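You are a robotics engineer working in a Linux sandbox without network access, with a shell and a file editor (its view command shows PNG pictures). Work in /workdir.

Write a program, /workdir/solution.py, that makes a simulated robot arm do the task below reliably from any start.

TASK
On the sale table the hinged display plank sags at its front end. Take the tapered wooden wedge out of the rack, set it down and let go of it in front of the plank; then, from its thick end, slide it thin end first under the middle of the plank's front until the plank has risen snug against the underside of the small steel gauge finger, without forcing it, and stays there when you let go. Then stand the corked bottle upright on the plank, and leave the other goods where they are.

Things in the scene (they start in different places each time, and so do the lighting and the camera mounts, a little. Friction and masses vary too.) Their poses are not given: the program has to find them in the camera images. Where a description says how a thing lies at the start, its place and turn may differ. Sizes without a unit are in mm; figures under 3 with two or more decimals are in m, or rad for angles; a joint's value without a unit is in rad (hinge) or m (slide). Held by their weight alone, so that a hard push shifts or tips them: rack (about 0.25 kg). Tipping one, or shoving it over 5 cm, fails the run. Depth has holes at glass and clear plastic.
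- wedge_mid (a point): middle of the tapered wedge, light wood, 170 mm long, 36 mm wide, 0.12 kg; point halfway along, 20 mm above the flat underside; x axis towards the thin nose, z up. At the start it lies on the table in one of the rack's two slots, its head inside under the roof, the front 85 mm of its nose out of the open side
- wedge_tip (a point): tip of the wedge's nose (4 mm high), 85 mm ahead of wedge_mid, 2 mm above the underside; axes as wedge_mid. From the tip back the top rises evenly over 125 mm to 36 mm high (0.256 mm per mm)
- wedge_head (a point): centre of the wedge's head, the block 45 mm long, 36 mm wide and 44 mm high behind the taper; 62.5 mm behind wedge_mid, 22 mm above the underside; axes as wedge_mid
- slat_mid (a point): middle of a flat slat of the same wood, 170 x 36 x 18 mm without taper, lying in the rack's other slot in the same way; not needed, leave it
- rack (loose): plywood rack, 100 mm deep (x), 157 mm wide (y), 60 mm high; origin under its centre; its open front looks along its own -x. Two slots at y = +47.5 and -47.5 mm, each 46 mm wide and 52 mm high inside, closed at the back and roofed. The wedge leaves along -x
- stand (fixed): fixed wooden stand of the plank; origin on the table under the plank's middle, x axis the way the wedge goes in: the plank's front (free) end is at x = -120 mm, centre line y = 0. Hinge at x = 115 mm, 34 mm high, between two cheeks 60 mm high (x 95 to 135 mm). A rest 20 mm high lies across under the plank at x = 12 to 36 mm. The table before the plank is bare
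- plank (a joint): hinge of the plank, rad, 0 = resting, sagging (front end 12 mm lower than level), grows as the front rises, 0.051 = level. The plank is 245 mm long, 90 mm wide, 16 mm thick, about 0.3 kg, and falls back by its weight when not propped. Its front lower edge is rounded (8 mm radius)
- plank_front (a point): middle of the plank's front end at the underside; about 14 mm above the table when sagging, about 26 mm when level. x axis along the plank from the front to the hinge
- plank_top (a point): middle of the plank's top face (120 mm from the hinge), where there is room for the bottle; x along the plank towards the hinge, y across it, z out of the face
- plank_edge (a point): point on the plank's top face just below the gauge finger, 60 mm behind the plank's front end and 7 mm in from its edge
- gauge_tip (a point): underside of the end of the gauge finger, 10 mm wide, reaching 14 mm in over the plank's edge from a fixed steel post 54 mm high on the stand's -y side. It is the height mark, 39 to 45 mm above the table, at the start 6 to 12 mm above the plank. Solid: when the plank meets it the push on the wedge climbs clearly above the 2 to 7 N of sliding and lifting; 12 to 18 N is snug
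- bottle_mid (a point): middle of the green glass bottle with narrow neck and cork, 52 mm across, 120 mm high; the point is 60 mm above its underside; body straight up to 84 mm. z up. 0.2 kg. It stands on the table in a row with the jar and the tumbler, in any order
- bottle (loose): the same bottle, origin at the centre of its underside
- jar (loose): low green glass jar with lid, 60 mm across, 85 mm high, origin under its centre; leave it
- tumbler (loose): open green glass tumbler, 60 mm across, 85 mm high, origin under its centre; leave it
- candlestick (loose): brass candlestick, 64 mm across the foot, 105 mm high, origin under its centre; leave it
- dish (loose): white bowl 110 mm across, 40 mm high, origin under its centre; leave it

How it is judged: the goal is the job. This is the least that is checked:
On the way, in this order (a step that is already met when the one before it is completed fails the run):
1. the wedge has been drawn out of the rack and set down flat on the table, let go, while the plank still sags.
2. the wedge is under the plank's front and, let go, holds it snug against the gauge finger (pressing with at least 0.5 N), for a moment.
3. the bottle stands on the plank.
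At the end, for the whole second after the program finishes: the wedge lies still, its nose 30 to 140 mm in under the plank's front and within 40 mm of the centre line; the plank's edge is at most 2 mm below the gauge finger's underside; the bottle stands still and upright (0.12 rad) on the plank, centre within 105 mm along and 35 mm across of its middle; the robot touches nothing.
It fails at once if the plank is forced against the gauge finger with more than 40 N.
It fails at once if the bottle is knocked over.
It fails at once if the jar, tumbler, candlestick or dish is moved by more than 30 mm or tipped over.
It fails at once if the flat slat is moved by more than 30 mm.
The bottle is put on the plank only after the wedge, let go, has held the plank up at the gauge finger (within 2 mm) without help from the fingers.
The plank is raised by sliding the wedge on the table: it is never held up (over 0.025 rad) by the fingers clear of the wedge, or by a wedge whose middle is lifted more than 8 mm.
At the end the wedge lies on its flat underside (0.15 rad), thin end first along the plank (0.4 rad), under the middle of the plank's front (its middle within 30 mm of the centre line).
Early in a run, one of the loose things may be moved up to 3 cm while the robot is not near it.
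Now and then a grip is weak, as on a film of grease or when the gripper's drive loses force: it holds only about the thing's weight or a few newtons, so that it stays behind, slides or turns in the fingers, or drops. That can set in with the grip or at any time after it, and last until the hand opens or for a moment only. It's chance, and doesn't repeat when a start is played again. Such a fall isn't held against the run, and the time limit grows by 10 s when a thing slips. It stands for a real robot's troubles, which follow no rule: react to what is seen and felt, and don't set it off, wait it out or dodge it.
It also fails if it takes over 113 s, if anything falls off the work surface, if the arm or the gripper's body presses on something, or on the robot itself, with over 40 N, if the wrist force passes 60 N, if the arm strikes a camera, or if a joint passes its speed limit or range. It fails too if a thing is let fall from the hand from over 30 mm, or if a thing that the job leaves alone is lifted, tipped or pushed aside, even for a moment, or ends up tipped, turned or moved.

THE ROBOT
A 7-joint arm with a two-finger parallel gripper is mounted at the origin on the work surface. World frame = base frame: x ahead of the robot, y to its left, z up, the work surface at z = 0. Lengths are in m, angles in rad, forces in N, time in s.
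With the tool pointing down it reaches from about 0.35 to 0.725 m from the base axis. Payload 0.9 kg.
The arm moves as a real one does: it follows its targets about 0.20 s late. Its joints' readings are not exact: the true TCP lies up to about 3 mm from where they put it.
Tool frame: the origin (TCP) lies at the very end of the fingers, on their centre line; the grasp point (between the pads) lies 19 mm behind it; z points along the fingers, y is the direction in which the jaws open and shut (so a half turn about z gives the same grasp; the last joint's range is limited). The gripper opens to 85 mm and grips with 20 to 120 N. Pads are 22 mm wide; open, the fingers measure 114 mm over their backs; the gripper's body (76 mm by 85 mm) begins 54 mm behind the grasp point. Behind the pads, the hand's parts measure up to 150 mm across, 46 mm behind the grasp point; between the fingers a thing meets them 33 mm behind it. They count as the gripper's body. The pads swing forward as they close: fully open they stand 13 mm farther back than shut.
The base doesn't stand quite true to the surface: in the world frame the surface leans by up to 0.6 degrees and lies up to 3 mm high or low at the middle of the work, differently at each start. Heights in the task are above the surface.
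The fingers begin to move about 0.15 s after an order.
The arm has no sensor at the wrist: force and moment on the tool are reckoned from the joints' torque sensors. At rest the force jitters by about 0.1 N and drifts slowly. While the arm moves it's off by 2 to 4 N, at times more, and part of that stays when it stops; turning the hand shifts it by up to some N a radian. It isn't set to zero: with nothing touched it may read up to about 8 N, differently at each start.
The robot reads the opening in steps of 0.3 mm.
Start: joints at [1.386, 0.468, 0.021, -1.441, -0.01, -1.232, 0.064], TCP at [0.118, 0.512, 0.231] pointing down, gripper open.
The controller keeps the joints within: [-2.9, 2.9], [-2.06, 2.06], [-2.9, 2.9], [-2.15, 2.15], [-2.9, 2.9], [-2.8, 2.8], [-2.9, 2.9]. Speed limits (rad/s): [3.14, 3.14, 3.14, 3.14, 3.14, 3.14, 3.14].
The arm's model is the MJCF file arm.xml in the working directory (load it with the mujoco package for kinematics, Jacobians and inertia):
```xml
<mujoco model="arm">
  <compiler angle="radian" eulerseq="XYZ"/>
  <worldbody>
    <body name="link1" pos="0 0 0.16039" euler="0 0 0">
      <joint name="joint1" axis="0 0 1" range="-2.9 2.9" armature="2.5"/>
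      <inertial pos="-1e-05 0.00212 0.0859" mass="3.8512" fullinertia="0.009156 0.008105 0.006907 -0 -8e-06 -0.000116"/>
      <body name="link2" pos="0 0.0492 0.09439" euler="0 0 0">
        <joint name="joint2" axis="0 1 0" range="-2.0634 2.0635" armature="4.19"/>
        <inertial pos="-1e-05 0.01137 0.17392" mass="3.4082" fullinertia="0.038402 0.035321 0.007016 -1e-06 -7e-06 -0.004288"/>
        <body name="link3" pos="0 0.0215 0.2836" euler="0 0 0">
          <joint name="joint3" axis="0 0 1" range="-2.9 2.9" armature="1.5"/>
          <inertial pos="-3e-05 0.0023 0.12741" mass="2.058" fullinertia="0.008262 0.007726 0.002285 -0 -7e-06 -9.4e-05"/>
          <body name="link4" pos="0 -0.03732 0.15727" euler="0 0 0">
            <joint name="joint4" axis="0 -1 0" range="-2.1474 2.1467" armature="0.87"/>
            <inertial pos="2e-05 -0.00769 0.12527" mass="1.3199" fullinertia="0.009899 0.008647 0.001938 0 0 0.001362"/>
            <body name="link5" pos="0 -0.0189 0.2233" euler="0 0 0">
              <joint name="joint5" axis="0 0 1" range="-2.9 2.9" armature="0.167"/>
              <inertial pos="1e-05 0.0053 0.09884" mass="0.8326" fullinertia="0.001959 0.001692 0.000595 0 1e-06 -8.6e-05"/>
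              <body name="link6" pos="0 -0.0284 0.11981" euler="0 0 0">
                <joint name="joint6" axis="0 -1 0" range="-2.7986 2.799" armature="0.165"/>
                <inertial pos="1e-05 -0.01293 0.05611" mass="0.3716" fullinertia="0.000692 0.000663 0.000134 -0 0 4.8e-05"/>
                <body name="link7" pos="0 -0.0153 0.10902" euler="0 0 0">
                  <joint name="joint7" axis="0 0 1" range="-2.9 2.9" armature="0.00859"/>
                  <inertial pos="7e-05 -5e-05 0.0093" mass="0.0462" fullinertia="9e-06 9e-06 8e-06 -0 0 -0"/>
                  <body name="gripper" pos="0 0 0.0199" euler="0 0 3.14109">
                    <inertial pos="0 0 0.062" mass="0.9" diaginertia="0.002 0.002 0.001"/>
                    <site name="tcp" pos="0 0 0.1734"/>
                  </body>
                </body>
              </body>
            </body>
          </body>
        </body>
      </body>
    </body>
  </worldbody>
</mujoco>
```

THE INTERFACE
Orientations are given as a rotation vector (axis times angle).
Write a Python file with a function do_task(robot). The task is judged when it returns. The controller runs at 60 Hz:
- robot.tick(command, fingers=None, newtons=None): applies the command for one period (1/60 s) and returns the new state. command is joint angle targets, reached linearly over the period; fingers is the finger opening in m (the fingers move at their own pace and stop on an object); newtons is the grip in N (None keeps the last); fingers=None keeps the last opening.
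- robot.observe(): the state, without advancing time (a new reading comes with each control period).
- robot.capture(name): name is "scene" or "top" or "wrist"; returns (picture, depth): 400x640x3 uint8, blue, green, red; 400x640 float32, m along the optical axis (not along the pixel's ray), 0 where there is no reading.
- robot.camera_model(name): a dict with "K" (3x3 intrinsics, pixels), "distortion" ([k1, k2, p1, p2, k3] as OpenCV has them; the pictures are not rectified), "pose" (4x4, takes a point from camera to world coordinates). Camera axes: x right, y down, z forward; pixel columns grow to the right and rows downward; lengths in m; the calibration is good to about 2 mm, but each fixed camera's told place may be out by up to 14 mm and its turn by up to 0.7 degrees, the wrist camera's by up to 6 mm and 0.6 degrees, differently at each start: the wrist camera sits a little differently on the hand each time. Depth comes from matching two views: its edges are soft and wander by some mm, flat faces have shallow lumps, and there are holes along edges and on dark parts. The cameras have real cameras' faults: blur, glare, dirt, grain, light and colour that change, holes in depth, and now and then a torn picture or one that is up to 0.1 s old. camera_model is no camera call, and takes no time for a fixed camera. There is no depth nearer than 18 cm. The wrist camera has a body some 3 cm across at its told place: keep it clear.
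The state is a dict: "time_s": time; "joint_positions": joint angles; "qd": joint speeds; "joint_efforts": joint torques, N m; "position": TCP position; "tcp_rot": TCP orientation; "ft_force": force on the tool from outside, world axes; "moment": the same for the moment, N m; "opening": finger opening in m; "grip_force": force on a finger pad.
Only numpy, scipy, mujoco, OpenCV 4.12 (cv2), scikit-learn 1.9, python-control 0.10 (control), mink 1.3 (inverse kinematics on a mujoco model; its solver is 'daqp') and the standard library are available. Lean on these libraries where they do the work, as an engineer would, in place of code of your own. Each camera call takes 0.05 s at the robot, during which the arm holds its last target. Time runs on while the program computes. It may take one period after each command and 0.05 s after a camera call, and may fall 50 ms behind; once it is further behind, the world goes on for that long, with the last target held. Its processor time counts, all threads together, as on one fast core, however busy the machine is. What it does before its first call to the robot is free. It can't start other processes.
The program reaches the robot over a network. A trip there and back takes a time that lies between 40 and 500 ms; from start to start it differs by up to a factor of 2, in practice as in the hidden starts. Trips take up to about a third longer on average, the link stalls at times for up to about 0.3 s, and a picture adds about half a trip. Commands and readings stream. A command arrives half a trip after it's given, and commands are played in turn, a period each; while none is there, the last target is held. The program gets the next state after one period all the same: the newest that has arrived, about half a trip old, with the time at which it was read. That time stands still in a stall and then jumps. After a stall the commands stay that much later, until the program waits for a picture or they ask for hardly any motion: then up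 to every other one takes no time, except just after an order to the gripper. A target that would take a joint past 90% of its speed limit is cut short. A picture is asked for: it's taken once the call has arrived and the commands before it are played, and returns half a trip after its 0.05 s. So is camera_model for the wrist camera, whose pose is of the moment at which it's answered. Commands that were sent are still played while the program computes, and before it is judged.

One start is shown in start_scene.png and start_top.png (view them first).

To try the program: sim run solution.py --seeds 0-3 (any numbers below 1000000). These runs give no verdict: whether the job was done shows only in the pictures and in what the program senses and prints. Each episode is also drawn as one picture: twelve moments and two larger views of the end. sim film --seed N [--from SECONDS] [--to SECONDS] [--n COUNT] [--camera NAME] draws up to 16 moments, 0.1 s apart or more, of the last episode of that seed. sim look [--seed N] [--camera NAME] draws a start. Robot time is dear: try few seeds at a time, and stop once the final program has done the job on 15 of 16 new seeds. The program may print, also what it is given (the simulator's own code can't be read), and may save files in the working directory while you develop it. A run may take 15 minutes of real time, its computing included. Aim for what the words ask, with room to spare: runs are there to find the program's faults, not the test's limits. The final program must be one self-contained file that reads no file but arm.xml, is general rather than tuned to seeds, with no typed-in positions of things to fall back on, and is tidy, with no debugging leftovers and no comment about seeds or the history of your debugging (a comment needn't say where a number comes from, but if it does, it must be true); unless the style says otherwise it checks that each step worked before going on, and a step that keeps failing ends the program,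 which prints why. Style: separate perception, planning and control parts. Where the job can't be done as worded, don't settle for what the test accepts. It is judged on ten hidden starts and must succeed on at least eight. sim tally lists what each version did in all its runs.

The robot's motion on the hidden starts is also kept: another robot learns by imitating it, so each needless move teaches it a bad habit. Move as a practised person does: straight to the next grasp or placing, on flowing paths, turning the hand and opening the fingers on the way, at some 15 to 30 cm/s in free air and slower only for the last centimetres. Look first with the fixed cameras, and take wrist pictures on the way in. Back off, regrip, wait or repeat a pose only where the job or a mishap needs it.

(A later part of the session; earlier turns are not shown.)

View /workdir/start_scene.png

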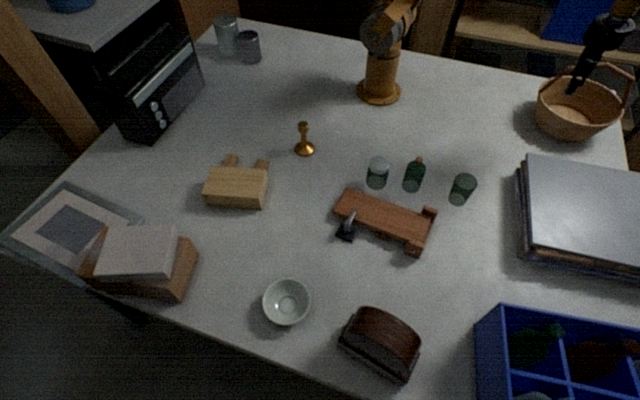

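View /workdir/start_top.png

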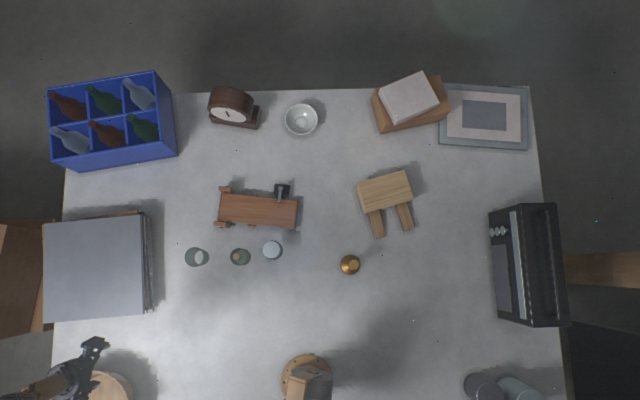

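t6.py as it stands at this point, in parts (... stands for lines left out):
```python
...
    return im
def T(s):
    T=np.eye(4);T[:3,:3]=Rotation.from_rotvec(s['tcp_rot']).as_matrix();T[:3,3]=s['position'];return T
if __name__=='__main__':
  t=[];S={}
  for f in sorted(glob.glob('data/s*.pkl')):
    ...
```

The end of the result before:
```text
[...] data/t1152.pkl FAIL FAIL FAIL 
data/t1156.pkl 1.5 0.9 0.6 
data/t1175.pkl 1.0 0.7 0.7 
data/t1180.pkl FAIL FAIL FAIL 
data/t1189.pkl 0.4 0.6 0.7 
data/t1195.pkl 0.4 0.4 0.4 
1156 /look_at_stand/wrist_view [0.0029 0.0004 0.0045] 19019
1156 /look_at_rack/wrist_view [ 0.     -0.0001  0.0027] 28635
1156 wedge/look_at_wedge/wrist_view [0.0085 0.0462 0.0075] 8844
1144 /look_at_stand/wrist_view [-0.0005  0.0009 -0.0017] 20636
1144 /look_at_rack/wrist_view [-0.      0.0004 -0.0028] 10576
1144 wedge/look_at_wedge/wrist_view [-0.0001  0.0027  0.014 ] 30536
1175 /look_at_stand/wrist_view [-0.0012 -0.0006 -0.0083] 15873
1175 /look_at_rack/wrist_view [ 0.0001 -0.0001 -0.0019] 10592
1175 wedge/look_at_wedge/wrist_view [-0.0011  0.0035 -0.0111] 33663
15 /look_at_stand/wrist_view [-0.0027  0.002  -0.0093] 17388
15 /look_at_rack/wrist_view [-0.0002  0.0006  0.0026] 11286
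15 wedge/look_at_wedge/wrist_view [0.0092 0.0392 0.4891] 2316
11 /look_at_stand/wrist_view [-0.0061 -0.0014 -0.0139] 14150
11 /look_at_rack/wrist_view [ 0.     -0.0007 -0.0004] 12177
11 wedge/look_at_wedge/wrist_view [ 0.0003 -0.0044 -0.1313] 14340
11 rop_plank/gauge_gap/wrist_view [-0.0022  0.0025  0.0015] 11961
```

```bash
cd /workdir; python - <<'E'
from ed import *
between(P1,"def find_glassware","def find_candlestick",'''def find_glassware(view):
    """The bottle and the other glass things, from above: round walls that leave holes in the depth."""
    bulky = cv2.morphologyEx((view.height > .07).astype(np.uint8), cv2.MORPH_CLOSE, np.ones((3, 3), np.uint8))
    bulky = cv2.dilate(cv2.erode(bulky, np.ones((25, 25), np.uint8)), np.ones((41, 41), np.uint8))
    glass = (view.hole | ((view.height > .07) & (view.height < .135))) & (bulky == 0)
    v, u = np.nonzero(cv2.blur(glass.astype(np.float32), (23, 23)) > .17)
    rays = view.camera.rays[v, u] @ view.pose[:3, :3].T
    origin = view.pose[:3, 3]
    spots = origin[:2] + rays[:, :2] * (view.plane[2] + .042 - origin[2]) / rays[:, 2:]
    spots = spots[(spots[:, 0] > .18) & (np.hypot(*spots.T) < .78)]

    def covered(centres, radius, height):
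        px = np.rint(view.pixels_of(centres[:, None] + radius * RING, height)).astype(int)
        return glass[px[..., 1].clip(0, 399), px[..., 0].clip(0, 639)].mean(1)

    outside = covered(spots, .046, .042)
    spots, outside = spots[outside < .4], outside[outside < .4]
    wall = np.mean([covered(spots, r, h) for r, h in ((.024, .015), (.027, .045), (.027, .075))], axis=0)
    score = wall - outside / 2
    corked, closed, others = [], [], []
    while len(score) and score.max() > .55:
        distance = np.hypot(*(spots - spots[score.argmax()]).T)
        centre = spots[(distance < .015) & (score > score.max() - .08)].mean(0)
        score = np.where(distance < .05, 0, score)
        xy, height = view.around(centre, .038)
        cork = (np.abs(height - BOTTLE_HEIGHT) < .009) & (np.hypot(*(xy - centre).T) < .022)
        lid, cup = np.abs(height - .085) < .007, np.abs(height - .104) < .007
        if cup.sum() >= 30:
            continue
        if 8 <= cork.sum() < 70:
            corked.append(xy[cork].mean(0).astype(float))
        elif lid.sum() > 120:
            others.append(outline(xy[lid])[0][:2])
        else:
            (closed if covered(centre[None], .006, .042)[0] > .9 else others).append(centre)
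    # The table shows through the tumbler's mouth, so a closed thing is the bottle if no cork is seen.
    bottle, *rest = corked + closed or [None]
    return bottle, others + rest


''')
sub(P2,"ROUND = np.exp(2j * np.pi * np.arange(16) / 16).view(float).reshape(-1, 2)\n","")
s=open(P2).read();open(P2,'w').write(s.replace('ROUND','RING'))
sub(P0,"\n\ndef wrap(","\nRING = np.array([(np.cos(a), np.sin(a)) for a in np.arange(16) * np.pi / 8])\n\n\ndef wrap(")
between(P2,"BOTTLE_POINTS =","\n\n\ndef clearances","BOTTLE_POINTS = np.array([(*xy, z) for xy in BOTTLE_RADIUS * RING for z in (0, BOTTLE_SHOULDER)])")
between(P4,"        self.move(look_pose(from_frame(scene.lane, (-.03, -.035))","            view = self.wrist_view(settle=0)\n            fit",'''        for attempt in range(ATTEMPTS):
            aside = .025 * attempt  # glare and dirt fall elsewhere from another viewpoint
            self.move(look_pose(from_frame(scene.lane, (-.03 + aside, -.035)), scene.lane[2] + np.pi / 2, .19))
            self.follow_goods(self.top_view())
''')
between(P4,"        self.move(look_pose(from_frame(scene.lane, (-.05, 0))","            view = self.wrist_view()\n            gauge",'''        for attempt in range(ATTEMPTS):
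            pose = look_pose(from_frame(scene.lane, (-.05, .02 * attempt)), self.arm.pose[3], .14)
            if attempt:
                self.move(pose)
            else:
                self.move(pose, rise=.025, back_off=back_off)
''')
sub(P4,"        if min(rack.match, slat.match) > .9 and min(rack.seen / 4, slat.seen) > 1000:","        nudge = np.abs(to_frame(scene.rack, rack.place))\n        if min(rack.match, slat.match) > .9 and min(rack.seen / 4, slat.seen) > 1000 and np.all(nudge < (.03, .03, .2)):")
E
./go.sh; cat > t14.py <<'E'
import pickle,glob
exec(open('t6.py').read().split("if __name__")[0])
for f in sorted(glob.glob('data/[st][0-9]*.pkl')):
    d=pickle.load(open(f,'rb'));dep=d['top'][0][1];c=Camera(d['top_m']);v=View(dep,c,c.pose);sc=read_scene(v)
    px=v.pixels_of(sc.bottle[None],.12)[0].astype(int);dep=dep.copy();cv2.circle(dep,tuple(map(int,px)),6,0,-1);b,g=find_glassware(View(dep,c,c.pose))
    print(f[5:-4],len(sc.glasses),sc.candlestick is not None,int(1e3*np.hypot(*(b-sc.bottle))),'r=%.2f'%np.hypot(*sc.bottle),end=' | ')
E
python t14.py; echo; cat solution.py | sed -n '520,950p'
```

```bash
cd /workdir; sleep 20; sed -n '951,1600p' solution.py; awk 'length>120{print FILENAME": "FNR": "length}' solution.py; python -m pyflakes solution.py
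```

```text
s0 2 True 0 r=0.44 | s1 2 True 1 r=0.45 | s10 2 True 2 r=0.43 | s11 2 True 3 r=0.47 | s15 2 True 6 r=0.61 | s18 2 True 2 r=0.43 | s2 2 True 2 r=0.46 | s21 2 True 4 r=0.56 | s24 2 True 1 r=0.47 | s27 2 True 2 r=0.48 | s3 2 True 1 r=0.52 | s31 2 True 4 r=0.49 | s34 2 True 2 r=0.47 | s39 2 True 1 r=0.51 | s42 2 True 1 r=0.45 | s45 2 True 0 r=0.48 | s46 2 True 1 r=0.43 | s49 2 True 4 r=0.48 | t1061 2 True 0 r=0.48 | t1078 2 True 1 r=0.57 | t1087 2 True 2 r=0.52 | t1102 2 True 3 r=0.54 | t1103 2 True 2 r=0.49 | t1123 2 True 4 r=0.61 | t1132 2 True 3 r=0.56 | t1143 2 True 2 r=0.47 | t1144 2 True 2 r=0.49 | t1152 2 True 4 r=0.56 | t1156 2 True 2 r=0.53 | t1175 2 True 2 r=0.53 | t1180 2 True 3 r=0.54 | t1189 2 True 1 r=0.42 | t1195 2 True 2 r=0.55 | 
    local = to_frame(lane, xy)
    finger = height[inside([(GAUGE_X - .004, GAUGE_X + .004, .034, .058, 0, 0)], local) & (height > .043)]
    on = inside([(GAUGE_X - .035, GAUGE_X + .035, -.015, .024, 0, 0)], local)
    if len(finger) < 20 or on.sum() < 200:
        return None
    return np.median(finger) - GAUGE_THICKNESS, np.polyfit(local[on, 0] - GAUGE_X, height[on], 1)[1]


# =============================================================================
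# Planning
# =============================================================================

SHOULDER_HEIGHT, UPPER_ARM, FOREARM, WRIST_TO_TCP = .2548, .4409, .3431, .3023
REACH = (.383, .780)           # least and greatest distance from the shoulder to the wrist
ROOMY, TIGHT = .014, .001      # clearance that is plenty, and the least that is trusted
OVERSIZE = .003                # round things are modelled this much too big
PAD_HALF_WIDTH = .011
OPEN_FOR_WEDGE, OPEN_TO_PUSH, OPEN_FOR_NECK = .054, .014, .050
NOSE_GRIP_HEIGHT, HEAD_GRIP_HEIGHT, NECK_GRIP_HEIGHT = .0035, .024, .100
HEAD_GRIP_X = .150
SQUEEZE_OUT = .002             # the pads carry the wedge this far forward as they tighten
PUSH_RUN_UP = .008             # gap between the fingers and the head before a push
OVERRUN = .014                 # the wedge may go this far past its expected snug depth
LAST_STRAIGHT = .010           # a steered wedge goes straight for this last stretch

# An upright convex prism: its sides as rows (normal x, normal y, offset), and a box round it.
Prism = namedtuple("Prism", "sides low high")


def prism(corners, top, normals=RING, radius=0., bottom=0.):
    corners = np.atleast_2d(corners)
    return Prism(np.float32(np.c_[normals, (corners @ normals.T).max(0) + radius]),
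                 np.r_[corners.min(0) - radius, bottom], np.r_[corners.max(0) + radius, top])


def prisms(shape, place):
    normals = from_frame(place * (0, 0, 1), RING[::2])
    return [prism(from_frame(place, list(itertools.product((x0, x1), (y0, y1)))), max(a, b), normals)
            for x0, x1, y0, y1, a, b in shape]


def obstacles(scene, *without):
    """The things on the table as prisms; round things and clutter are a little oversize."""
    def cylinders(centre, *levels):
        return [] if centre is None else [prism(centre, top, radius=r + OVERSIZE, bottom=bottom)
                                          for r, bottom, top in levels]

    things = {
        "plank": prisms([(*PLANK[0][:4], .046, .046), GAUGE[0]], scene.lane),
        "stand": prisms([*CHEEKS, GAUGE[1]], scene.lane),
        "rack": prisms(RACK, scene.rack),
        "slat": prisms(SLAT, scene.slat),
        "wedge": prisms([(0, .07, -.018, .018, .022, .022), (.07, .125, -.018, .018, .036, .036), WEDGE[1]], scene.wedge),
        "bottle": cylinders(scene.bottle, (BOTTLE_RADIUS, 0, BOTTLE_SHOULDER + .008), (.014, 0, BOTTLE_HEIGHT)),
        "glasses": [p for glass in scene.glasses for p in cylinders(glass, (.030, 0, .085))],
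        "candlestick": cylinders(scene.candlestick, (.032, 0, .010), (.022, 0, .017), (.009, 0, .07), (.015, .066, .105)),
        "clutter": [prism(xy, top, ConvexHull(xy).equations[:, :2], .006) for xy, top in scene.clutter],
    }
    return [p for name, group in things.items() if name not in without for p in group]


def along(corners, spacing):
    """Points along a polyline."""
    corners = np.array(corners, float)
    return np.vstack([np.linspace(a, b, int(np.linalg.norm(b - a) / spacing) + 1, endpoint=False)
                      for a, b in itertools.pairwise(corners)] + [corners[-1:]])


def mirrored(points, *axes):
    for axis in axes:
        points = np.vstack([points, points * np.where(np.arange(3) == axis, -1, 1)])
    return np.unique(points, axis=0)


@functools.cache
def hand_points(opening):
    """Points on the outside of the fingers, their linkage, the gripper's body and the camera."""
    y = opening / 2
    z = .057 - np.sqrt(.057 ** 2 - (y - .005) ** 2)  # the pads swing back as they open
    back = along([(.011, y, z), (.011, y + .008, z), (.011, y + .0145, z + .014), (.0135, y + .016, z + .032),
                  (.0135, y + .032, z + .046), (.0135, y + .032, z + .058), (.0135, .066, .095)], .013)
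    link = along([(.0195, y + .012, z + .040), (.0195, y, z + .042), (.0195, .02, .073)], .015)
    body = [along([(0, .0425, h), (.038, .0425, h), (.038, 0, h)], .02) for h in (.073, .1, .13)]
    camera = np.array([.072, -.016, .144]) + .02 * np.array([(1, 0, 0), (0, 1, 0), (0, -1, 0), (0, 0, -1)])
    return np.vstack([mirrored(np.vstack([back, back * (0, 1, 1), link, *body]), 0, 1), camera])


WEDGE_POINTS = mirrored(np.vstack([along([(0, 0, 0), (0, .018, 0), (.17, .018, 0), (.17, 0, 0)], .012),
                                   along([(.125, .018, .044), (.17, .018, .044), (.17, 0, .044)], .02)]), 1)
BOTTLE_POINTS = np.array([(*xy, z) for xy in BOTTLE_RADIUS * RING for z in (0, BOTTLE_SHOULDER)])


def clearances(points, poses, things, far=.03):
    """For each pose, the least distance between a body's points and the prisms, up to far."""
    poses = np.atleast_2d(poses)
    world = points @ rotation_of(poses).transpose(0, 2, 1) + poses[:, None, :3]
    low, high, least = world.min(1), world.max(1), np.full(len(poses), far)
    for sides, lowest, highest in things:
        near = np.all((low < highest + far) & (high > lowest - far), axis=1)
        if near.any():
            x, y, z = np.float32(world[near]).reshape(-1, 3).T
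            side = (sides[:, :2] @ np.array([x, y]) - sides[:, 2:]).max(0)
            above = np.maximum(z - highest[2], lowest[2] - z if lowest[2] else -1)
            distance = np.sqrt(side.clip(0) ** 2 + above.clip(0) ** 2) + np.minimum(np.maximum(side, above), 0)
            least[near] = np.minimum(least[near], distance.reshape(-1, len(points)).min(1))
    return least


def clearance(points, poses, things):
    return clearances(points, poses, things).min()


def arm_span(poses):
    """Distance from the shoulder to the wrist for hand poses."""
    poses = np.atleast_2d(poses)
    return np.linalg.norm(poses[:, :3] + WRIST_TO_TCP * rotation_of(poses)[:, :, 2] - (0, 0, SHOULDER_HEIGHT), axis=1)


def spare_reach(poses):
    span = arm_span(poses)
    return np.minimum(span - REACH[0], REACH[1] - span)


def hand_clearance(opening, poses, things):
    """The hand's clearance from the prisms and from the edges of the arm's reach."""
    return min(clearance(hand_points(opening), poses, things), spare_reach(poses).min())


def choose(options):
    """The (cost, clearance checks, plan) with the best clearance less cost; None if all collide."""
    best_score, best = -np.inf, None
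    for cost, checks, plan in sorted(options, key=lambda option: option[0]):
        if ROOMY - cost <= best_score:
            break
        room = ROOMY
        for check in checks:
            room = min(room, check())
            score = room - cost - 2 * ROOMY * (room < TIGHT)
            if room < -OVERSIZE or score <= best_score:
                break
        else:
            best_score, best = score, plan
    return best


def smoothstep(t):
    t = np.clip(t, 0, 1)
    return t * t * (3 - 2 * t)


def held_at(wedge_poses, grip):
    """Poses of a hand that holds the wedge at the point grip of the wedge's frame."""
    hand = np.array(wedge_poses, float)
    hand[..., :3] += rotation_of(hand) @ grip
    return hand


def plan_route(start, goal, body, things, rise=0., drop=0., laden=False, margin=ROOMY):
    """A low, rounded path up, across and down that keeps a body's points clear.

    It is vertical for at least rise after the start and drop before the goal. A
    laden hand goes round things rather than over them, so that a load that slips
    does not fall far or onto something.
    """
    across = (goal - start)[:2]
    span = max(np.hypot(*across), 1e-3)
    sideways = np.array([-across[1], across[0], 0, 0, 0, 0]) / span
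    t = np.linspace(0, 1, 16)[:, None]

    def corner(pose, vertical, above, join):
        if above[2] - pose[2] < .002:
            return pose[None]
        leave = pose + (0, 0, vertical, 0, 0, 0)
        return np.vstack([pose, (1 - t) ** 2 * leave + 2 * t * (1 - t) * above + t ** 2 * join])

    def path(level, rounding, bow, early):
        a, b = start.copy(), goal.copy()
        a[2] = max(start[2] + (rise + .012) * (rise > 0), level)
        b[2] = max(goal[2] + (drop + .012) * (drop > 0), level)
        share = min(rounding / span, .5)
        w = np.linspace(share * (a[2] - start[2] >= .002), 1 - share * (b[2] - goal[2] >= .002), 24)[:, None]
        middle = a + w * (b - a) + 4 * w * (1 - w) * bow * sideways
        middle[:, 3:] += w * (1 - w) * early * (b - a)[3:]
        return smoothed(np.vstack([corner(start, rise, a, middle[0]), middle, corner(goal, drop, b, middle[-1])[::-1]]))

    def spare(poses):
        """Clearance beyond what is wanted: the margin, or less close to an end that is itself tight."""
        poses = resampled(poses, .012)
        room = clearances(body, poses, things)
        reach = spare_reach(poses)
        if reach.min() < min(reach[0], reach[-1], .006) - .002:
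            return -np.inf, -np.inf
        wanted = [room[end] - .002 + .25 * np.linalg.norm(poses[:, :3] - poses[end, :3], axis=1) for end in (0, -1)]
        return (room - np.minimum(np.minimum(*wanted), margin)).min(), (room - min(room[0], room[-1], .003)).min()

    levels = min(start[2], goal[2]) + np.array([.032, .047, .066, .082, .108, .127, .15] + [0] * (not laden))
    bows, timings = ((0, .03, -.03, .06, -.06, .1, -.1), (0, 1, -1)) if laden else ((0,), (0,))
    options = sorted(itertools.product(levels, bows, timings if abs(goal[3] - start[3]) > .3 else (0,)),
                     key=lambda o: o[0] + .4 * abs(o[1]) + .002 * abs(o[2]))
    tried = []
    for tightest, (level, bow, early) in itertools.product((.04, .012), options):
        if abs(bow) < .45 * span:
            poses = path(level, tightest, bow, early)
            beyond_wanted, beyond_needed = spare(poses)
            if beyond_wanted >= 0:
                rounder = (path(level, rounding, bow, early) for rounding in (.13, .08))
                return next((p for p in rounder if spare(p)[0] >= 0), poses)
            if beyond_needed > -.001:
                tried.append((round(beyond_wanted, 3), poses))
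    if not tried:
        raise StepFailed("there is no clear path for the hand")
    return max(tried, key=lambda item: item[0])[1]


def resampled(poses, spacing):
    length = path_length(poses)
    return interpolate(length, poses, np.linspace(0, length[-1], int(length[-1] / spacing) + 2))


def smoothed(poses):
    """The path with its kinks ironed out and its ends kept."""
    padded = np.pad(resampled(poses, .002), ((10, 10), (0, 0)), "reflect", reflect_type="odd")
    return gaussian_filter1d(padded, 2.5, axis=0)[10:-10]


def path_length(poses):
    """Running length of a path, with turning counted as a distance."""
    steps = np.diff(poses, axis=0)
    steps = np.maximum(np.linalg.norm(steps[:, :3], axis=1), .16 * np.linalg.norm(steps[:, 3:], axis=1))
    return np.r_[0, np.cumsum(steps + 1e-9)]


def interpolate(length, poses, at):
    return np.stack([np.interp(at, length, column) for column in poses.T], -1)


def plan_grip(scene):
    """Where to take the wedge, in its frame: as near its centre of mass as the rack allows."""
    exposed = WEDGE_LENGTH - scene.wedge_in_rack()
    return np.array([min(.100, exposed - .026), 0, NOSE_GRIP_HEIGHT])


def plan_draw(scene, grip):
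    """Hand poses that free the wedge and lift it a little.

    It comes out of its slot straight or, if something stands in its way, with
    its nose raised and swung aside as far as the slot allows.
    """
    buried = scene.wedge_in_rack()
    if buried < -.002:
        return held_at(pose_at(scene.wedge, np.array([0, SQUEEZE_OUT + .014])), grip)
    start = to_frame(scene.rack, scene.wedge)
    slot = np.sign(from_frame(start, (WEDGE_LENGTH, 0))[1]) * SLOT_Y
    pulled = np.linspace(0, max(buried, 0) + .016, 40)
    left = buried - pulled
    settle = smoothstep(pulled / .02)

    def wedge_poses(swing, pitch):
        within = left.clip(.001)
        allowed = np.arcsin(np.minimum((SLOT_WIDTH - .004) / np.hypot(WEDGE_WIDTH, within), 1)) - np.arctan2(WEDGE_WIDTH, within)
        allowed[np.hypot(WEDGE_WIDTH, within) < SLOT_WIDTH - .004] = np.inf
        yaw = np.sign(swing) * np.minimum(allowed, abs(swing) * smoothstep(pulled / pulled[-1] * 1.3))
        rear = np.c_[RACK_MOUTH + left - (WEDGE_WIDTH / 2 * np.abs(np.sin(yaw))), slot + within / 2 * np.tan(yaw)]
        places = np.c_[rear - WEDGE_LENGTH * np.c_[np.cos(yaw), np.sin(yaw)], yaw]
        places += (1 - settle[:, None]) * (start - places[0])
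        tilt = np.minimum(pitch * smoothstep(pulled / (.35 * pitch + .005)), .004 / within.clip(max=.045))
        height = (SQUEEZE_OUT + .002) * settle + WEDGE_LENGTH * np.sin(tilt) + .012 * (1 - (pulled[-1] - pulled) / .012).clip(0) ** 2
        places = from_frame(scene.rack, places)
        places[:, 2] += scene.wedge[2] - places[0, 2]
        return pose_at(places, height, tilt)

    things = obstacles(scene, "rack", "wedge")

    def option(swing, pitch):
        poses = wedge_poses(swing, pitch)
        checks = [lambda: clearance(WEDGE_POINTS, poses[8::2], things),
                  lambda: hand_clearance(WEDGE_WIDTH, held_at(poses[::3], grip), things)]
        return .008 * abs(swing) + .02 * pitch, checks, poses

    poses = choose(itertools.starmap(option, itertools.product((0, .15, -.15, .3, -.3, .5, -.5, .7, -.7), (0, .09, .22))))
    if poses is None:
        raise StepFailed("there is no room to draw the wedge out of the rack")
    return held_at(poses, grip)


# The wedge in the lane: its centre line crosses the plank's front at y = offset,
# with the yaw skew, and its tip is depth past that point.
Stance = namedtuple("Stance", "depth offset skew")
Slide = namedtuple("Slide", "start end steered turn_from height roll")


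class SlidePlanner:
    """Chooses where to set the wedge down and how to slide it in.

    Where there is room the fingertips push on the back of the head, with the hand
    leaning away from anything tall. Where the straight lane is blocked, the wedge
    starts askew and is steered in by its head.
    """

    OFFSETS = (0, .008, -.008, .016, -.016)
    SKEWS = (0, .1, -.1, .19, -.19, .27, -.27)
    START_SKEWS = [side * skew for skew in (.25, .45, .65, .85, 1., 1.15, 1.28) for side in (1, -1)]

    def __init__(self, scene):
        self.scene = scene
        self.near_wedge = obstacles(scene, "wedge", "plank")
        self.near_hand = obstacles(scene, "wedge")
        ends = itertools.starmap(self.end_stance, itertools.product(self.OFFSETS, self.SKEWS))
        self.true_ends = list(filter(self.is_true, ends))
        self.wedge_room = functools.cache(self._wedge_room)
        self.hand_room = functools.cache(self._hand_room)

    def stance_of(self, place):
        x, y, skew = to_frame(self.scene.lane, place)
        return Stance(-x / np.cos(skew), y - x * np.tan(skew), skew)

    def place_of(self, stance):
        depth, offset, skew = np.broadcast_arrays(*stance)
        return from_frame(self.scene.lane, np.stack([-depth * np.cos(skew), offset - depth * np.sin(skew), skew], -1))

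    def end_stance(self, offset, skew):
        return Stance(self.scene.snug_depth(skew), offset, skew)

    @staticmethod
    def is_true(end, slack=0.):
        """Whether the wedge ends along the plank and under the middle of its front."""
        middle, tip = (end.offset + (x - end.depth) * np.sin(end.skew) for x in (WEDGE_LENGTH / 2, 0))
        return abs(end.skew) < .28 + 8 * slack and abs(middle) < .019 + slack and abs(tip) < .028 + slack

    def stances(self, start, end, turn_from, count):
        """The way from start to the last straight stretch; the turn begins at the share turn_from of it.

        The later the turn, the sooner the wedge goes deep, though never as far as snug.
        """
        t = np.linspace(0, 1, count)
        turned = smoothstep((t - turn_from) / (1 - turn_from))
        offset, skew = (a + turned * (b - a) for a, b in zip(start[1:], end[1:]))
        depth = start.depth + t * (1 + 1.5 * turn_from) * (end.depth - LAST_STRAIGHT - start.depth)
        deepest = self.scene.snug_depth(skew) - LAST_STRAIGHT - WEDGE_WIDTH / 4 * (np.abs(np.tan(skew)) - abs(np.tan(end.skew))).clip(0)
        return Stance(np.minimum(depth, np.minimum(deepest, end.depth - LAST_STRAIGHT)).clip(start.depth), offset, skew)

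    def hand_poses(self, slide, stance):
        """Poses of the hand at the wedge's thick end."""
        at = (HEAD_GRIP_X, 0, 0) if slide.steered else (WEDGE_LENGTH + PAD_HALF_WIDTH, .01 * np.sin(slide.roll), 0)
        return held_at(pose_at(self.place_of(stance), slide.height), at) + (0, 0, 0, 0, 0, slide.roll)

    def _sweep(self, start, end, turn_from):
        way = self.stances(start, end, turn_from, 12)
        return Stance(*(np.r_[column, last] for column, last in zip(way, end._replace(depth=end.depth + OVERRUN / 2))))

    def _wedge_room(self, start, end, turn_from):
        way = self._sweep(start, end, turn_from)
        return clearance(WEDGE_POINTS, pose_at(self.place_of(way), 0), self.near_wedge)

    def _hand_room(self, slide):
        start = slide.start if slide.steered else slide.start._replace(depth=slide.start.depth - PUSH_RUN_UP)
        poses = self.hand_poses(slide, self._sweep(start, slide.end, slide.turn_from))
        if not slide.steered:
            return hand_clearance(OPEN_TO_PUSH, poses, self.near_hand)
        return min(hand_clearance(WEDGE_WIDTH + .012, poses[[0, -1]], self.near_hand),
                   hand_clearance(WEDGE_WIDTH, poses, self.near_hand))

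    def _option(self, slide, cost):
        cost += .15 * abs(slide.end.offset) + .011 * abs(slide.end.skew)
        last_part = slide._replace(start=slide.end._replace(depth=slide.end.depth - LAST_STRAIGHT), turn_from=0.)
        return cost, [lambda: self.hand_room(last_part), lambda: self.wedge_room(last_part.start, slide.end, 0.),
                      lambda: self.wedge_room(slide.start, slide.end, slide.turn_from), lambda: self.hand_room(slide)], slide

    def _pushes(self, start, slack):
        end = self.end_stance(start.offset, start.skew)
        if self.is_true(end, slack):
            for height, roll in itertools.product((.016, .028), (0, .3, -.3, .55, -.55)):
                yield self._option(Slide(start, end, False, 0., height, roll), .003 * abs(roll) + .02 * (height - .016))

    def _steerings(self, start):
        if abs(start.skew) < 1.4 and abs(start.offset) < .09 and start.depth > -.25:
            for end, turn_from in itertools.product(self.true_ends, (0., .2, .45)):
                yield self._option(Slide(start, end, True, turn_from, HEAD_GRIP_HEIGHT, 0.),
                                   .007 + .001 * abs(start.skew - end.skew) + .0005 * turn_from)

    def from_place(self, place):
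        """The slide for a wedge that lies at a place, or None."""
        start = self.stance_of(place)
        return choose([*self._pushes(start, .006), *self._steerings(start)])

    def set_down(self, grip):
        """The place in front of the plank at which to let go of the wedge held at grip."""
        @functools.cache
        def room(start):
            pose = pose_at(self.place_of(start), 0)
            return min(clearance(WEDGE_POINTS, pose, self.near_wedge),
                       hand_clearance(OPEN_FOR_WEDGE, held_at(pose, grip), self.near_hand))

        def start_at(gap, offset, skew):
            return Stance(-(gap + WEDGE_WIDTH / 2 * abs(np.sin(skew))) / np.cos(skew), offset, skew)

        def options(gaps, offsets, skews, slides):
            for gap, offset, skew in itertools.product(gaps, offsets, skews):
                start = start_at(gap, offset, skew)
                for cost, checks, slide in slides(start):
                    yield cost + .015 * gap, [functools.partial(room, start), *checks], slide

        slide = choose([*options((.012, .04, .07, .10, .13), self.OFFSETS, self.SKEWS, lambda s: self._pushes(s, 0.)),
                        *options((.008, .03), (0, .02, -.02, .045, -.045), self.START_SKEWS, self._steerings)])
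        if slide is None:
            raise StepFailed("there is no room to set the wedge down in front of the plank")
        return self.place_of(slide.start)


def comfortable_yaw(point, yaw):
    """The nearest yaw to the given one that keeps the last joint well inside its range."""
    azimuth = np.arctan2(point[1], point[0])
    return np.clip(yaw, azimuth - 2.5, azimuth + 2.5)


def look_pose(point, yaw, height):
    """The nearest pose from which the hand can look straight down on a point."""
    above_shoulder = height + WRIST_TO_TCP - SHOULDER_HEIGHT
    least, most = np.sqrt((np.array(REACH) + (.015, -.025)) ** 2 - above_shoulder ** 2)
    radius = np.hypot(*point[:2])
    xy = point[:2] * np.clip(radius, least, most) / radius
    return pose_at(np.r_[xy, comfortable_yaw(xy, yaw)], height)


def plan_neck_pose(scene, point, base, yaw, pitches):
    """The hand's pose at the neck of a bottle at a point, turned from yaw and pitched as little as needed."""
    things = obstacles(scene, "bottle")
    poses = [pose_at(np.r_[point, comfortable_yaw(point, yaw + turn)], base + NECK_GRIP_HEIGHT + .005 * abs(pitch), pitch)
             for turn in (0, .4, -.4, .8, -.8, 1.3, -1.3, 1.9, -1.9) for pitch in pitches]
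    pose = choose((.002 * abs(pose[3] - yaw) + .02 * abs(pose[4]),
                   [functools.partial(hand_clearance, OPEN_FOR_NECK, pose, things)], pose) for pose in poses)
```

```text
    if pose is None:
        raise StepFailed("the hand cannot get at the bottle's neck")
    return pose


# =============================================================================
# Control
# =============================================================================

PERIOD = 1 / 60
CRUISE, GENTLE, ACCELERATION, ELBOW_SPEED = .28, .04, .7, 1.6
BUMP = 32.                     # a sudden change of force that stops any motion
TOUCH = 5.                     # a rise of force that means a load has been set down
SNUG_LOAD = (12., 17.)         # the push that is enough, and the one that the last creep tends to
TOOL_FROM_HAND = np.diag([1., -1., -1.])


def time_path(poses, speed, gentle_end):
    """One pose per period along a path: slow in bends and over the last gentle_end."""
    length = path_length(poses)
    at = np.linspace(0, length[-1], int(length[-1] / .001) + 3)
    step = at[1]
    xyz = cv2.blur(interpolate(length, poses, at)[:, :3], (1, 9), borderType=cv2.BORDER_REPLICATE)
    bend = np.linalg.norm(np.gradient(np.gradient(xyz, step, axis=0), step, axis=0), axis=1)
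    bend[:6] = bend[-6:] = 0
    span = arm_span(interpolate(length, poses, at))
    elbow = np.arccos(np.clip((span ** 2 - UPPER_ARM ** 2 - FOREARM ** 2) / (2 * UPPER_ARM * FOREARM), -1, 1))
    limit = np.minimum(np.sqrt(ACCELERATION / (bend + 1e-6)), ELBOW_SPEED / (np.abs(np.gradient(elbow, step)) + 1e-6))
    limit = limit.clip(max=speed)
    gentle = at > at[-1] - gentle_end
    limit[gentle] = limit[gentle].clip(max=GENTLE)
    limit[[0, -1]] = 0
    reach = 2 * ACCELERATION * at
    squared = np.minimum(np.minimum.accumulate(limit ** 2 - reach) + reach,
                         np.minimum.accumulate((limit ** 2 + reach)[::-1])[::-1] - reach)
    speeds = np.sqrt(squared.clip(0))
    times = np.r_[0, np.cumsum(2 * step / (speeds[1:] + speeds[:-1]))]
    window = 8
    travelled = np.interp(np.arange(2 - window, times[-1] / PERIOD + window) * PERIOD, times, at)
    return interpolate(length, poses, np.convolve(travelled, np.ones(window) / window, "valid"))


class Arm:
    """Streams hand poses to the robot and keeps its latest readings."""

    def __init__(self, robot, model, table):
        self.robot, self.table = robot, table
        self.state = robot.observe()
        self.joints = mink.Configuration(model, np.array(self.state["joint_positions"]))
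        self.tool = mink.FrameTask("tcp", "site", position_cost=1., orientation_cost=.3)
        self.posture = mink.PostureTask(model, cost=[0, 0, .01, 0, .01, 0, 0])
        self.posture.set_target(np.zeros(7))
        self.limits = [mink.ConfigurationLimit(model, min_distance_from_limits=.03)]
        measured = self.tool_pose()
        self.target = np.r_[measured[:3, 3], Rotation.from_matrix(measured[:3, :3] @ TOOL_FROM_HAND).as_euler("ZYX")]
        self.before_grip = self.opening
        self.forces = deque([np.array(self.state["ft_force"])], maxlen=60)

    @property
    def pose(self):
        """The last commanded pose."""
        return self.target - (0, 0, self.table.z(self.target), 0, 0, 0)

    @property
    def position(self):
        """The measured position of the TCP, with its height above the table."""
        position = np.array(self.state["position"])
        return position - (0, 0, self.table.z(position))

    @property
    def opening(self):
        return self.state["opening"]

    @property
    def lag(self):
        return np.linalg.norm(self.target[:3] - self.state["position"])

    def tool_pose(self):
        pose = np.eye(4)
        pose[:3, :3], pose[:3, 3] = Rotation.from_rotvec(self.state["tcp_rot"]).as_matrix(), self.state["position"]
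        return pose

    def measured_place(self):
        tool = self.tool_pose()
        return np.r_[tool[:2, 3], np.arctan2(tool[1, 0], tool[0, 0])]

    def force(self, periods=6):
        """The force on the hand, averaged over the last periods."""
        return np.mean(list(self.forces)[-periods:], axis=0)

    def step(self, pose=None, fingers=None, newtons=None):
        """Command one period."""
        if pose is not None:
            self.target = pose + (0, 0, self.table.z(pose), 0, 0, 0)
            rotation = mink.SO3.from_matrix(rotation_of(pose) @ TOOL_FROM_HAND)
            self.tool.set_target(mink.SE3.from_rotation_and_translation(rotation, self.target[:3]))
            for _ in range(2):
                self.joints.integrate_inplace(
                    mink.solve_ik(self.joints, [self.tool, self.posture], 1., "daqp", 1e-6, limits=self.limits), 1.)
            if np.any(np.abs(self.tool.compute_error(self.joints)) > np.repeat((.005, .05), 3)):
                raise StepFailed(f"the arm cannot reach {pose.round(3)}")
        self.state = self.robot.tick(self.joints.q, fingers, newtons)
        self.forces.append(np.array(self.state["ft_force"]))

    def wait(self, seconds, until=lambda: False):
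        for _ in range(round(seconds / PERIOD)):
            if until():
                return True
            self.step()
        return until()

    def follow(self, path, speed=CRUISE, fingers=None, gentle_end=0., stop=lambda: False, lift=lambda: 0.):
        """Move along a path from the present pose, lift() higher than planned.

        Returns False if stop() or a bump cut the motion short.
        """
        poses = time_path(np.vstack([self.pose, path]), speed, gentle_end)
        lifted = 0.
        for i, pose in enumerate(poses):
            rise = np.clip(lift() - lifted, 0, GENTLE * PERIOD)
            poses[i:, 2] += rise
            lifted += rise
            self.step(pose, fingers if i == 0 else None)
            if np.linalg.norm(self.force(3) - self.force(60)) > BUMP:
                self._fall_back(poses[:i + 1])
                return False
            if stop():
                self._brake(poses[i:])
                return False
        return True

    def lower_until_touch(self, lowest):
        """Go down slowly until the load meets something, at most to the height lowest."""
        free = self.force(30)[2]
        while self.pose[2] > lowest and self.force()[2] - free < TOUCH:
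            self.step(self.pose - (0, 0, .010 * PERIOD, 0, 0, 0))

    def _brake(self, ahead, periods=12):
        """Come to rest along the poses still ahead."""
        for index in np.cumsum(np.linspace(1, 0, periods)):
            self.step(interpolate(np.arange(len(ahead)), ahead, index))

    def _fall_back(self, behind):
        """Return along the poses already commanded to just before where the hand is."""
        nearest = np.linalg.norm(behind[:, :3] - self.position, axis=1).argmin()
        for pose in behind[max(nearest - 6, 0):][::-2]:
            self.step(pose)

    def start_grip(self, newtons):
        self.before_grip = self.opening
        self.step(fingers=0., newtons=newtons)

    def await_grip(self):
        """Wait until the closing fingers have come to a stop."""
        if not self.wait(2., lambda: self.opening < self.before_grip - .001):
            raise StepFailed("the fingers do not close")
        opening, since = self.opening, self.state["time_s"]
        for _ in range(round(2. / PERIOD)):
            self.step()
            if abs(self.opening - opening) > .0005:
                opening, since = self.opening, self.state["time_s"]
            elif self.state["time_s"] - since > .08:
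                return

    def release(self, opening):
        """Open the fingers, and wait until they have left the thing."""
        held = self.opening
        self.wait(.08)
        self.step(fingers=opening)
        if not self.wait(2., lambda: self.opening > min(held + .002, opening - .001)):
            raise StepFailed("the fingers do not open")

    def advance_until_snug(self, direction, expected, sliding_load):
        """Push straight on until the load climbs to snug, which should happen about expected further on.

        The force reading has no true zero. It is taken from the start of the push, and
        later kept such that the load of sliding lies within the range sliding_load.
        The arm is springy and its readings come late, so near the end the speed is
        in proportion to the load still missing. Returns whether the load came.
        """
        start = self.pose
        sent = speed = 0.
        at_start, sliding, sampled_at = [-direction @ self.force(20)], deque(maxlen=16), 0.
        while True:
            reached = direction @ (self.position - start[:3])
            push = -direction @ self.force()
            if reached < .003 and sent < expected:
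                at_start.append(push)
            if sampled_at + .0003 < reached < expected - .002:
                sliding.append(push)
                sampled_at = reached
            zero = np.median(at_start)
            if len(sliding) > 8:
                zero = np.clip(zero, np.median(sliding) - sliding_load[1], np.median(sliding) - sliding_load[0])
            load = push - zero
            if load > SNUG_LOAD[0]:
                return True
            if reached > expected + OVERRUN - .003 or sent > expected + OVERRUN + .012:
                return False
            creep = min((SNUG_LOAD[1] - load) * .0004, .005)
            wanted = max(creep, min(np.sqrt(max(expected - .001 - sent, 0) * .15), .07))
            speed = min(speed + ACCELERATION * PERIOD / 2, wanted)
            sent += speed * PERIOD
            self.step(start + np.r_[sent * direction, 0, 0, 0])


class Grasp:
    """Watches the fingers' opening while they should be holding a thing of a given width."""

    def __init__(self, arm, width):
        self.arm, self.width = arm, width
        self.gripped = arm.opening
        self.last_held = arm.measured_place()

    def lost(self):
        if self.arm.opening < self.width - .006:
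            return True
        self.last_held = self.arm.measured_place()
        return False

    def neck_slide(self):
        """A generous guess at how far the bottle has slid: the fingers close a little as it nears their tips."""
        closed = self.gripped - self.arm.opening
        return min(9 * closed + .003, .019) if closed > .00045 else 0.


# =============================================================================
# The job
# =============================================================================

ATTEMPTS = 4
MOST_SINK = .0073              # a held wedge whose head seems lower than this has slipped
MOST_GAP = .0009               # a measured gap under the gauge that still counts as touching
NOSE_GRIP_N, HEAD_GRIP_N, NECK_GRIP_N = 42., 27., 21.


class Job:
    def __init__(self, robot, model):
        self.robot = robot
        self.table = Table()
        self.arm = Arm(robot, model, self.table)
        self.top = Camera(robot.camera_model("top"))
        self.wrist = Camera(robot.camera_model("wrist"))
        self.mount = WristMount(self.wrist, self.arm.tool_pose())
        self.top_offset = np.zeros(2)
        self.scene = None

    def run(self):
        self.survey()
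        self.look_at_stand()
        self.look_at_rack()
        slide = self.fetch_wedge()
        self.prop_plank(slide)
        self.stand_bottle()

    # --- Looking and moving ---

    def top_view(self):
        return View(self.robot.capture("top")[1], self.top, self.top.pose)

    def wrist_view(self, settle=.3):
        """A wrist picture with the arm at rest."""
        arm = self.arm
        arm.wait(settle)
        for _ in range(ATTEMPTS):
            picture, depth = self.robot.capture("wrist")
            arm.state = self.robot.observe()
            if arm.lag < .0018:
                break
        if arm.opening > .0845:
            self.mount.calibrate(picture)
        view = View(depth, self.wrist, arm.tool_pose() @ self.mount.pose)
        self.table.add(view, from_wrist=True)
        return view

    def move(self, goal, fingers=None, without=(), rise=0., drop=0., gentle_end=0., back_off=0.):
        """Take the empty hand to a pose, if asked first backing off along its own x."""
        start = held_at(self.arm.pose, (back_off, 0, 0))
        body = hand_points(round(max(self.arm.opening, fingers or 0), 3))
        path = plan_route(start, goal, body, obstacles(self.scene, *without), rise, drop)
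        if not self.arm.follow(path, fingers=fingers, gentle_end=gentle_end):
            raise StepFailed("the hand bumped into something")

    def survey(self):
        """Find everything from above, and calibrate the wrist camera on the fingertips."""
        self.mount.calibrate(self.robot.capture("wrist")[0])
        for attempt in range(ATTEMPTS):
            view = self.top_view()
            try:
                self.scene = read_scene(view)
                return self.table.add(view, from_wrist=False)
            except StepFailed:
                if attempt == ATTEMPTS - 1:
                    raise

    def follow_goods(self, view):
        """Update the goods that a new top view shows; one of them may have been moved."""
        scene = self.scene

        def updated(old, seen):
            seen = [s + self.top_offset for s in seen if s is not None]
            return next((s for s in seen if old is None or np.hypot(*(s - old)) < .045), old)

        bottle, glasses = find_glassware(view)
        scene.bottle = updated(scene.bottle, [bottle])
        scene.glasses = [updated(glass, glasses) for glass in scene.glasses]
        scene.candlestick = updated(scene.candlestick, [find_candlestick(view)])

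    def look_at_stand(self):
        """On the way to the rack, measure the plank and the gauge, and tie the top view to them."""
        scene = self.scene
        for attempt in range(ATTEMPTS):
            aside = .025 * attempt  # glare and dirt fall elsewhere from another viewpoint
            self.move(look_pose(from_frame(scene.lane, (-.03 + aside, -.035)), scene.lane[2] + np.pi / 2, .19))
            self.follow_goods(self.top_view())
            view = self.wrist_view(settle=0)
            fit = refine_lane(view, scene.lane)
            gauge = read_gauge(view, fit.place)
            if fit.match > .85 and gauge:
                self.top_offset = fit.place[:2] - scene.lane[:2]
                scene.shift(self.top_offset)
                scene.lane, scene.gauge_height = fit.place, np.clip(gauge[0], *GAUGE_RANGE)
                return
        raise StepFailed("the plank and its gauge are not to be seen from close by")

    def look_at_rack(self):
        """From above the wedge's nose, measure the rack, the pieces in it and a candlestick close by."""
        scene = self.scene
        side = np.sign(to_frame(scene.rack, scene.wedge)[1])
        for _ in range(ATTEMPTS):
            tip = slot_place(scene.rack, side)
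            crowded = scene.candlestick is not None and np.hypot(*(scene.candlestick - tip[:2])) < .14
            along_nose, height = (-.005, .19) if crowded else (.03, .16)
            self.move(look_pose(from_frame(tip, (along_nose, 0)), tip[2], height))
            self.follow_goods(self.top_view())
            view = self.wrist_view(settle=0)
            rack = fit_shape(view, RACK, scene.rack, softness=(.05, .008, .002))
            wedge, slat = find_pieces(view, rack.place)
            if min(rack.match, wedge.match, slat.match) > .8 and rack.seen > 3000:
                scene.rack, scene.wedge, scene.slat = rack.place, wedge.place, slat.place
                if crowded:
                    scene.candlestick = refine_candlestick(view, scene)
                return
            if rack.match > .8:
                scene.rack = rack.place
        raise StepFailed("the wedge is not to be seen in the rack")

    def look_at_wedge(self, after_mishap=False):
        """Rise above the wedge that was just let go and find it, from higher up if need be."""
        scene = self.scene
        for height in (.17, .28) if after_mishap else (.10, .18, .28):
            pose = look_pose(from_frame(scene.wedge, (.12 - height / 3, 0)), self.arm.pose[3], height)
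            self.move(pose, without=["wedge"], rise=.02)
            view = self.wrist_view()
            if after_mishap:
                self.follow_rack(view)
            found = find_wedge(view, scene)
            if found is not None:
                scene.wedge = found
                return
        raise StepFailed("the wedge is not lying flat anywhere in view")

    def follow_rack(self, view):
        """Update the rack and the slat if a view shows them: a slip may have nudged them."""
        scene = self.scene
        rack = fit_shape(view, RACK, scene.rack, softness=(.016, .006, .002))
        slat = fit_shape(view, SLAT, scene.slat, [(RACK, rack.place)], (.008, .002))
        nudge = np.abs(to_frame(scene.rack, rack.place))
        if min(rack.match, slat.match) > .9 and min(rack.seen / 4, slat.seen) > 1000 and np.all(nudge < (.03, .03, .2)):
            scene.rack, scene.slat = rack.place, slat.place

    def look_at_gauge(self, back_off):
        """Rise above the plank's front and find the wedge; returns the gap under the gauge."""
        scene = self.scene
        for attempt in range(ATTEMPTS):
            pose = look_pose(from_frame(scene.lane, (-.05, .02 * attempt)), self.arm.pose[3], .14)
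            if attempt:
                self.move(pose)
            else:
                self.move(pose, rise=.025, back_off=back_off)
            view = self.wrist_view()
            gauge = read_gauge(view, scene.lane)
            if gauge:
                wedge = find_wedge(view, scene)
                if wedge is None:
                    self.look_at_wedge(after_mishap=True)
                else:
                    scene.wedge = wedge
                return gauge[0] - gauge[1]
        raise StepFailed("the gauge is not to be seen")

    def look_at_bottle(self, fingers=None):
        """Rise above the bottle and find its cork; returns the height that it stands on."""
        scene, arm = self.scene, self.arm
        plank_top = scene.raised_top(PLANK_MIDDLE_X)
        for extra in (0, .09):
            over_plank = inside(PLANK, to_frame(scene.lane, scene.bottle), .01)
            pose = look_pose(scene.bottle, arm.pose[3], BOTTLE_HEIGHT + .055 + plank_top * over_plank + extra)
            self.move(pose, fingers, without=["bottle"], rise=.02 * (arm.pose[2] < pose[2] - .05))
            view = self.wrist_view()
            for base in (0., plank_top):
                cork = find_cork(view, scene.bottle, .06 + extra, base)
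                if cork is not None:
                    scene.bottle = cork
                    return base and scene.raised_top(to_frame(scene.lane, cork)[0])
        raise StepFailed("the bottle is not standing upright anywhere in view")

    # --- The steps ---

    def plan_slide(self):
        """How to slide the wedge in from where it lies; None if it has to be carried first."""
        return SlidePlanner(self.scene).from_place(self.scene.wedge) if self.scene.wedge_in_rack() < 0 else None

    def fetch_wedge(self):
        """Bring the wedge in front of the plank and let go of it there; returns the slide from there."""
        for _ in range(ATTEMPTS):
            arrived = self.carry_wedge()
            self.arm.release(OPEN_FOR_WEDGE)
            self.look_at_wedge(after_mishap=not arrived)
            slide = self.plan_slide()
            if slide:
                print("The wedge lies in front of the plank.")
                return slide
            print("The wedge slipped on the way; taking it again.")
        raise StepFailed("the wedge could not be brought in front of the plank")

    def carry_wedge(self):
        """Grip the wedge, draw it out and set it down. Returns False if it slips."""
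        arm, scene = self.arm, self.scene
        grip = plan_grip(scene)
        draw = plan_draw(scene, grip)
        goal = SlidePlanner(scene).set_down(grip)
        body = np.vstack([hand_points(WEDGE_WIDTH), WEDGE_POINTS - grip])
        self.move(draw[0], OPEN_FOR_WEDGE, without=["wedge"], drop=.02, gentle_end=.008)
        arm.start_grip(NOSE_GRIP_N)
        route = plan_route(draw[-1], held_at(pose_at(goal, SQUEEZE_OUT), grip), body, obstacles(scene, "wedge"), drop=.004, laden=True)
        arm.await_grip()
        grasp = Grasp(arm, WEDGE_WIDTH)
        if grasp.lost() or not arm.follow(draw, speed=.12, stop=grasp.lost):
            return False
        if head_sink(self.robot.capture("wrist")[0], self.wrist, self.mount.pose, grip) > MOST_SINK:
            scene.wedge = from_frame(arm.pose[[0, 1, 3]], (-grip[0], 0, 0))
            arm.follow([pose_at(arm.pose[[0, 1, 3]], grip[2] + SQUEEZE_OUT)], speed=GENTLE)
            return False
        arrived = arm.follow(route, gentle_end=.01, stop=grasp.lost)
        scene.wedge = goal if arrived else from_frame(grasp.last_held, (-grip[0], 0, 0))
        return arrived

    def prop_plank(self, slide):
        """Slide the wedge in until the plank stays up against the gauge."""
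        scene = self.scene
        for _ in range(ATTEMPTS):
            planner = SlidePlanner(scene)
            felt = self.steer_in(planner, slide) if slide.steered else self.push_in(planner, slide)
            scene.wedge = planner.place_of(slide.end)
            gap = self.look_at_gauge(back_off=0 if slide.steered else .011)
            stance = planner.stance_of(scene.wedge)
            if felt and gap < MOST_GAP:
                if not planner.is_true(stance, slack=.010):
                    raise StepFailed("the wedge went in askew")
                print(f"The plank is snug: gap {gap * 1000:.1f} mm; wedge {stance.depth * 1000:.0f} mm in, "
                      f"{stance.offset * 1000:.0f} mm aside, turned {stance.skew:.2f} rad.")
                return
            print(f"The plank is not snug (gap {gap * 1000:.1f} mm); sliding the wedge on.")
            slide = self.plan_slide() or stance.depth < .03 and self.fetch_wedge()
            if not slide:
                raise StepFailed("there is no way to slide the wedge on from where it lies")
        raise StepFailed("the plank does not stay up against the gauge")

    def advance(self, distance, sliding_load):
        """Drive the wedge straight on until the plank is snug; returns whether that was felt."""
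        yaw = self.arm.pose[3]
        return self.arm.advance_until_snug(-np.array([np.cos(yaw), np.sin(yaw), 0]), distance, sliding_load)

    def push_in(self, planner, slide):
        start = slide.start._replace(depth=slide.start.depth - PUSH_RUN_UP)
        self.move(planner.hand_poses(slide, start), OPEN_TO_PUSH, drop=.01)
        return self.advance(slide.end.depth - start.depth, sliding_load=(2., 7.))

    def steer_in(self, planner, slide):
        arm = self.arm
        way = planner.stances(slide.start, slide.end, slide.turn_from, 40)
        poses = planner.hand_poses(slide, way)
        self.move(poses[0], OPEN_FOR_WEDGE, without=["wedge"], drop=.025, gentle_end=.008)
        arm.start_grip(HEAD_GRIP_N)
        arm.await_grip()
        share = np.linspace(0, 1, len(poses))
        poses[:, 2] += 1.5 * SQUEEZE_OUT * smoothstep(8 * share) * smoothstep(8 * (1 - share))  # less drag on the table
        snug = (arm.follow(poses, speed=.07, stop=Grasp(arm, WEDGE_WIDTH).lost)
                and self.advance(slide.end.depth - way.depth[-1], sliding_load=(3., 3.)))
        arm.release(WEDGE_WIDTH + .012)
        return snug

    def stand_bottle(self):
        """Carry the bottle by its neck to the middle of the plank."""
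        scene = self.scene
        base = self.look_at_bottle(OPEN_FOR_NECK)
        for _ in range(ATTEMPTS):
            self.carry_bottle(base)
            self.arm.release(OPEN_FOR_NECK)
            base = self.look_at_bottle()
            x, y = to_frame(scene.lane, scene.bottle)
            if base and abs(x - PLANK_MIDDLE_X) < .07 and abs(y) < .018:
                print(f"The bottle stands on the plank, {np.hypot(x - PLANK_MIDDLE_X, y) * 1000:.0f} mm from its middle.")
                return
            print("The bottle slipped on the way; taking it again.")
        raise StepFailed("the bottle could not be stood on the plank")

    def carry_bottle(self, base):
        """Grip the bottle that stands at the height base and set it on the plank; ends early if it slips."""
        arm, scene = self.arm, self.scene
        spot = from_frame(scene.lane, (PLANK_MIDDLE_X, 0))
        pose = plan_neck_pose(scene, scene.bottle, base, arm.pose[3], (0, .15, .3))
        goal = plan_neck_pose(scene, spot, scene.raised_top(PLANK_MIDDLE_X), pose[3], (pose[4],))
        self.move(pose, without=["bottle"], drop=.025, gentle_end=.005)
        arm.start_grip(NECK_GRIP_N)
        hanging = (BOTTLE_POINTS - (0, 0, pose[2] - base)) @ rotation_of(pose * (0, 0, 0, 0, 1, 0))
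        body = np.vstack([hand_points(NECK_WIDTH), hanging])
        route = plan_route(pose, goal, body, obstacles(scene, "bottle"), .005, .008, laden=True, margin=.022)
        arm.await_grip()
        grasp = Grasp(arm, NECK_WIDTH)
        if not grasp.lost() and arm.follow(route, speed=.22, gentle_end=.012, stop=grasp.lost, lift=grasp.neck_slide):
            arm.lower_until_touch(goal[2] + .0005)
            scene.bottle = spot
        else:
            scene.bottle = grasp.last_held[:2]


MODEL = mujoco.MjModel.from_xml_path("arm.xml")


def do_task(robot):
    try:
        Job(robot, MODEL).run()
    except StepFailed as reason:
        print(f"Stopped: {reason}.")
solution.py: 241: 121
solution.py: 572: 122
solution.py: 575: 122
solution.py: 779: 129
solution.py: 786: 133
solution.py: 799: 122
solution.py: 858: 136
solution.py: 886: 125
solution.py: 947: 122
solution.py: 1386: 135
solution.py: 1454: 122
```

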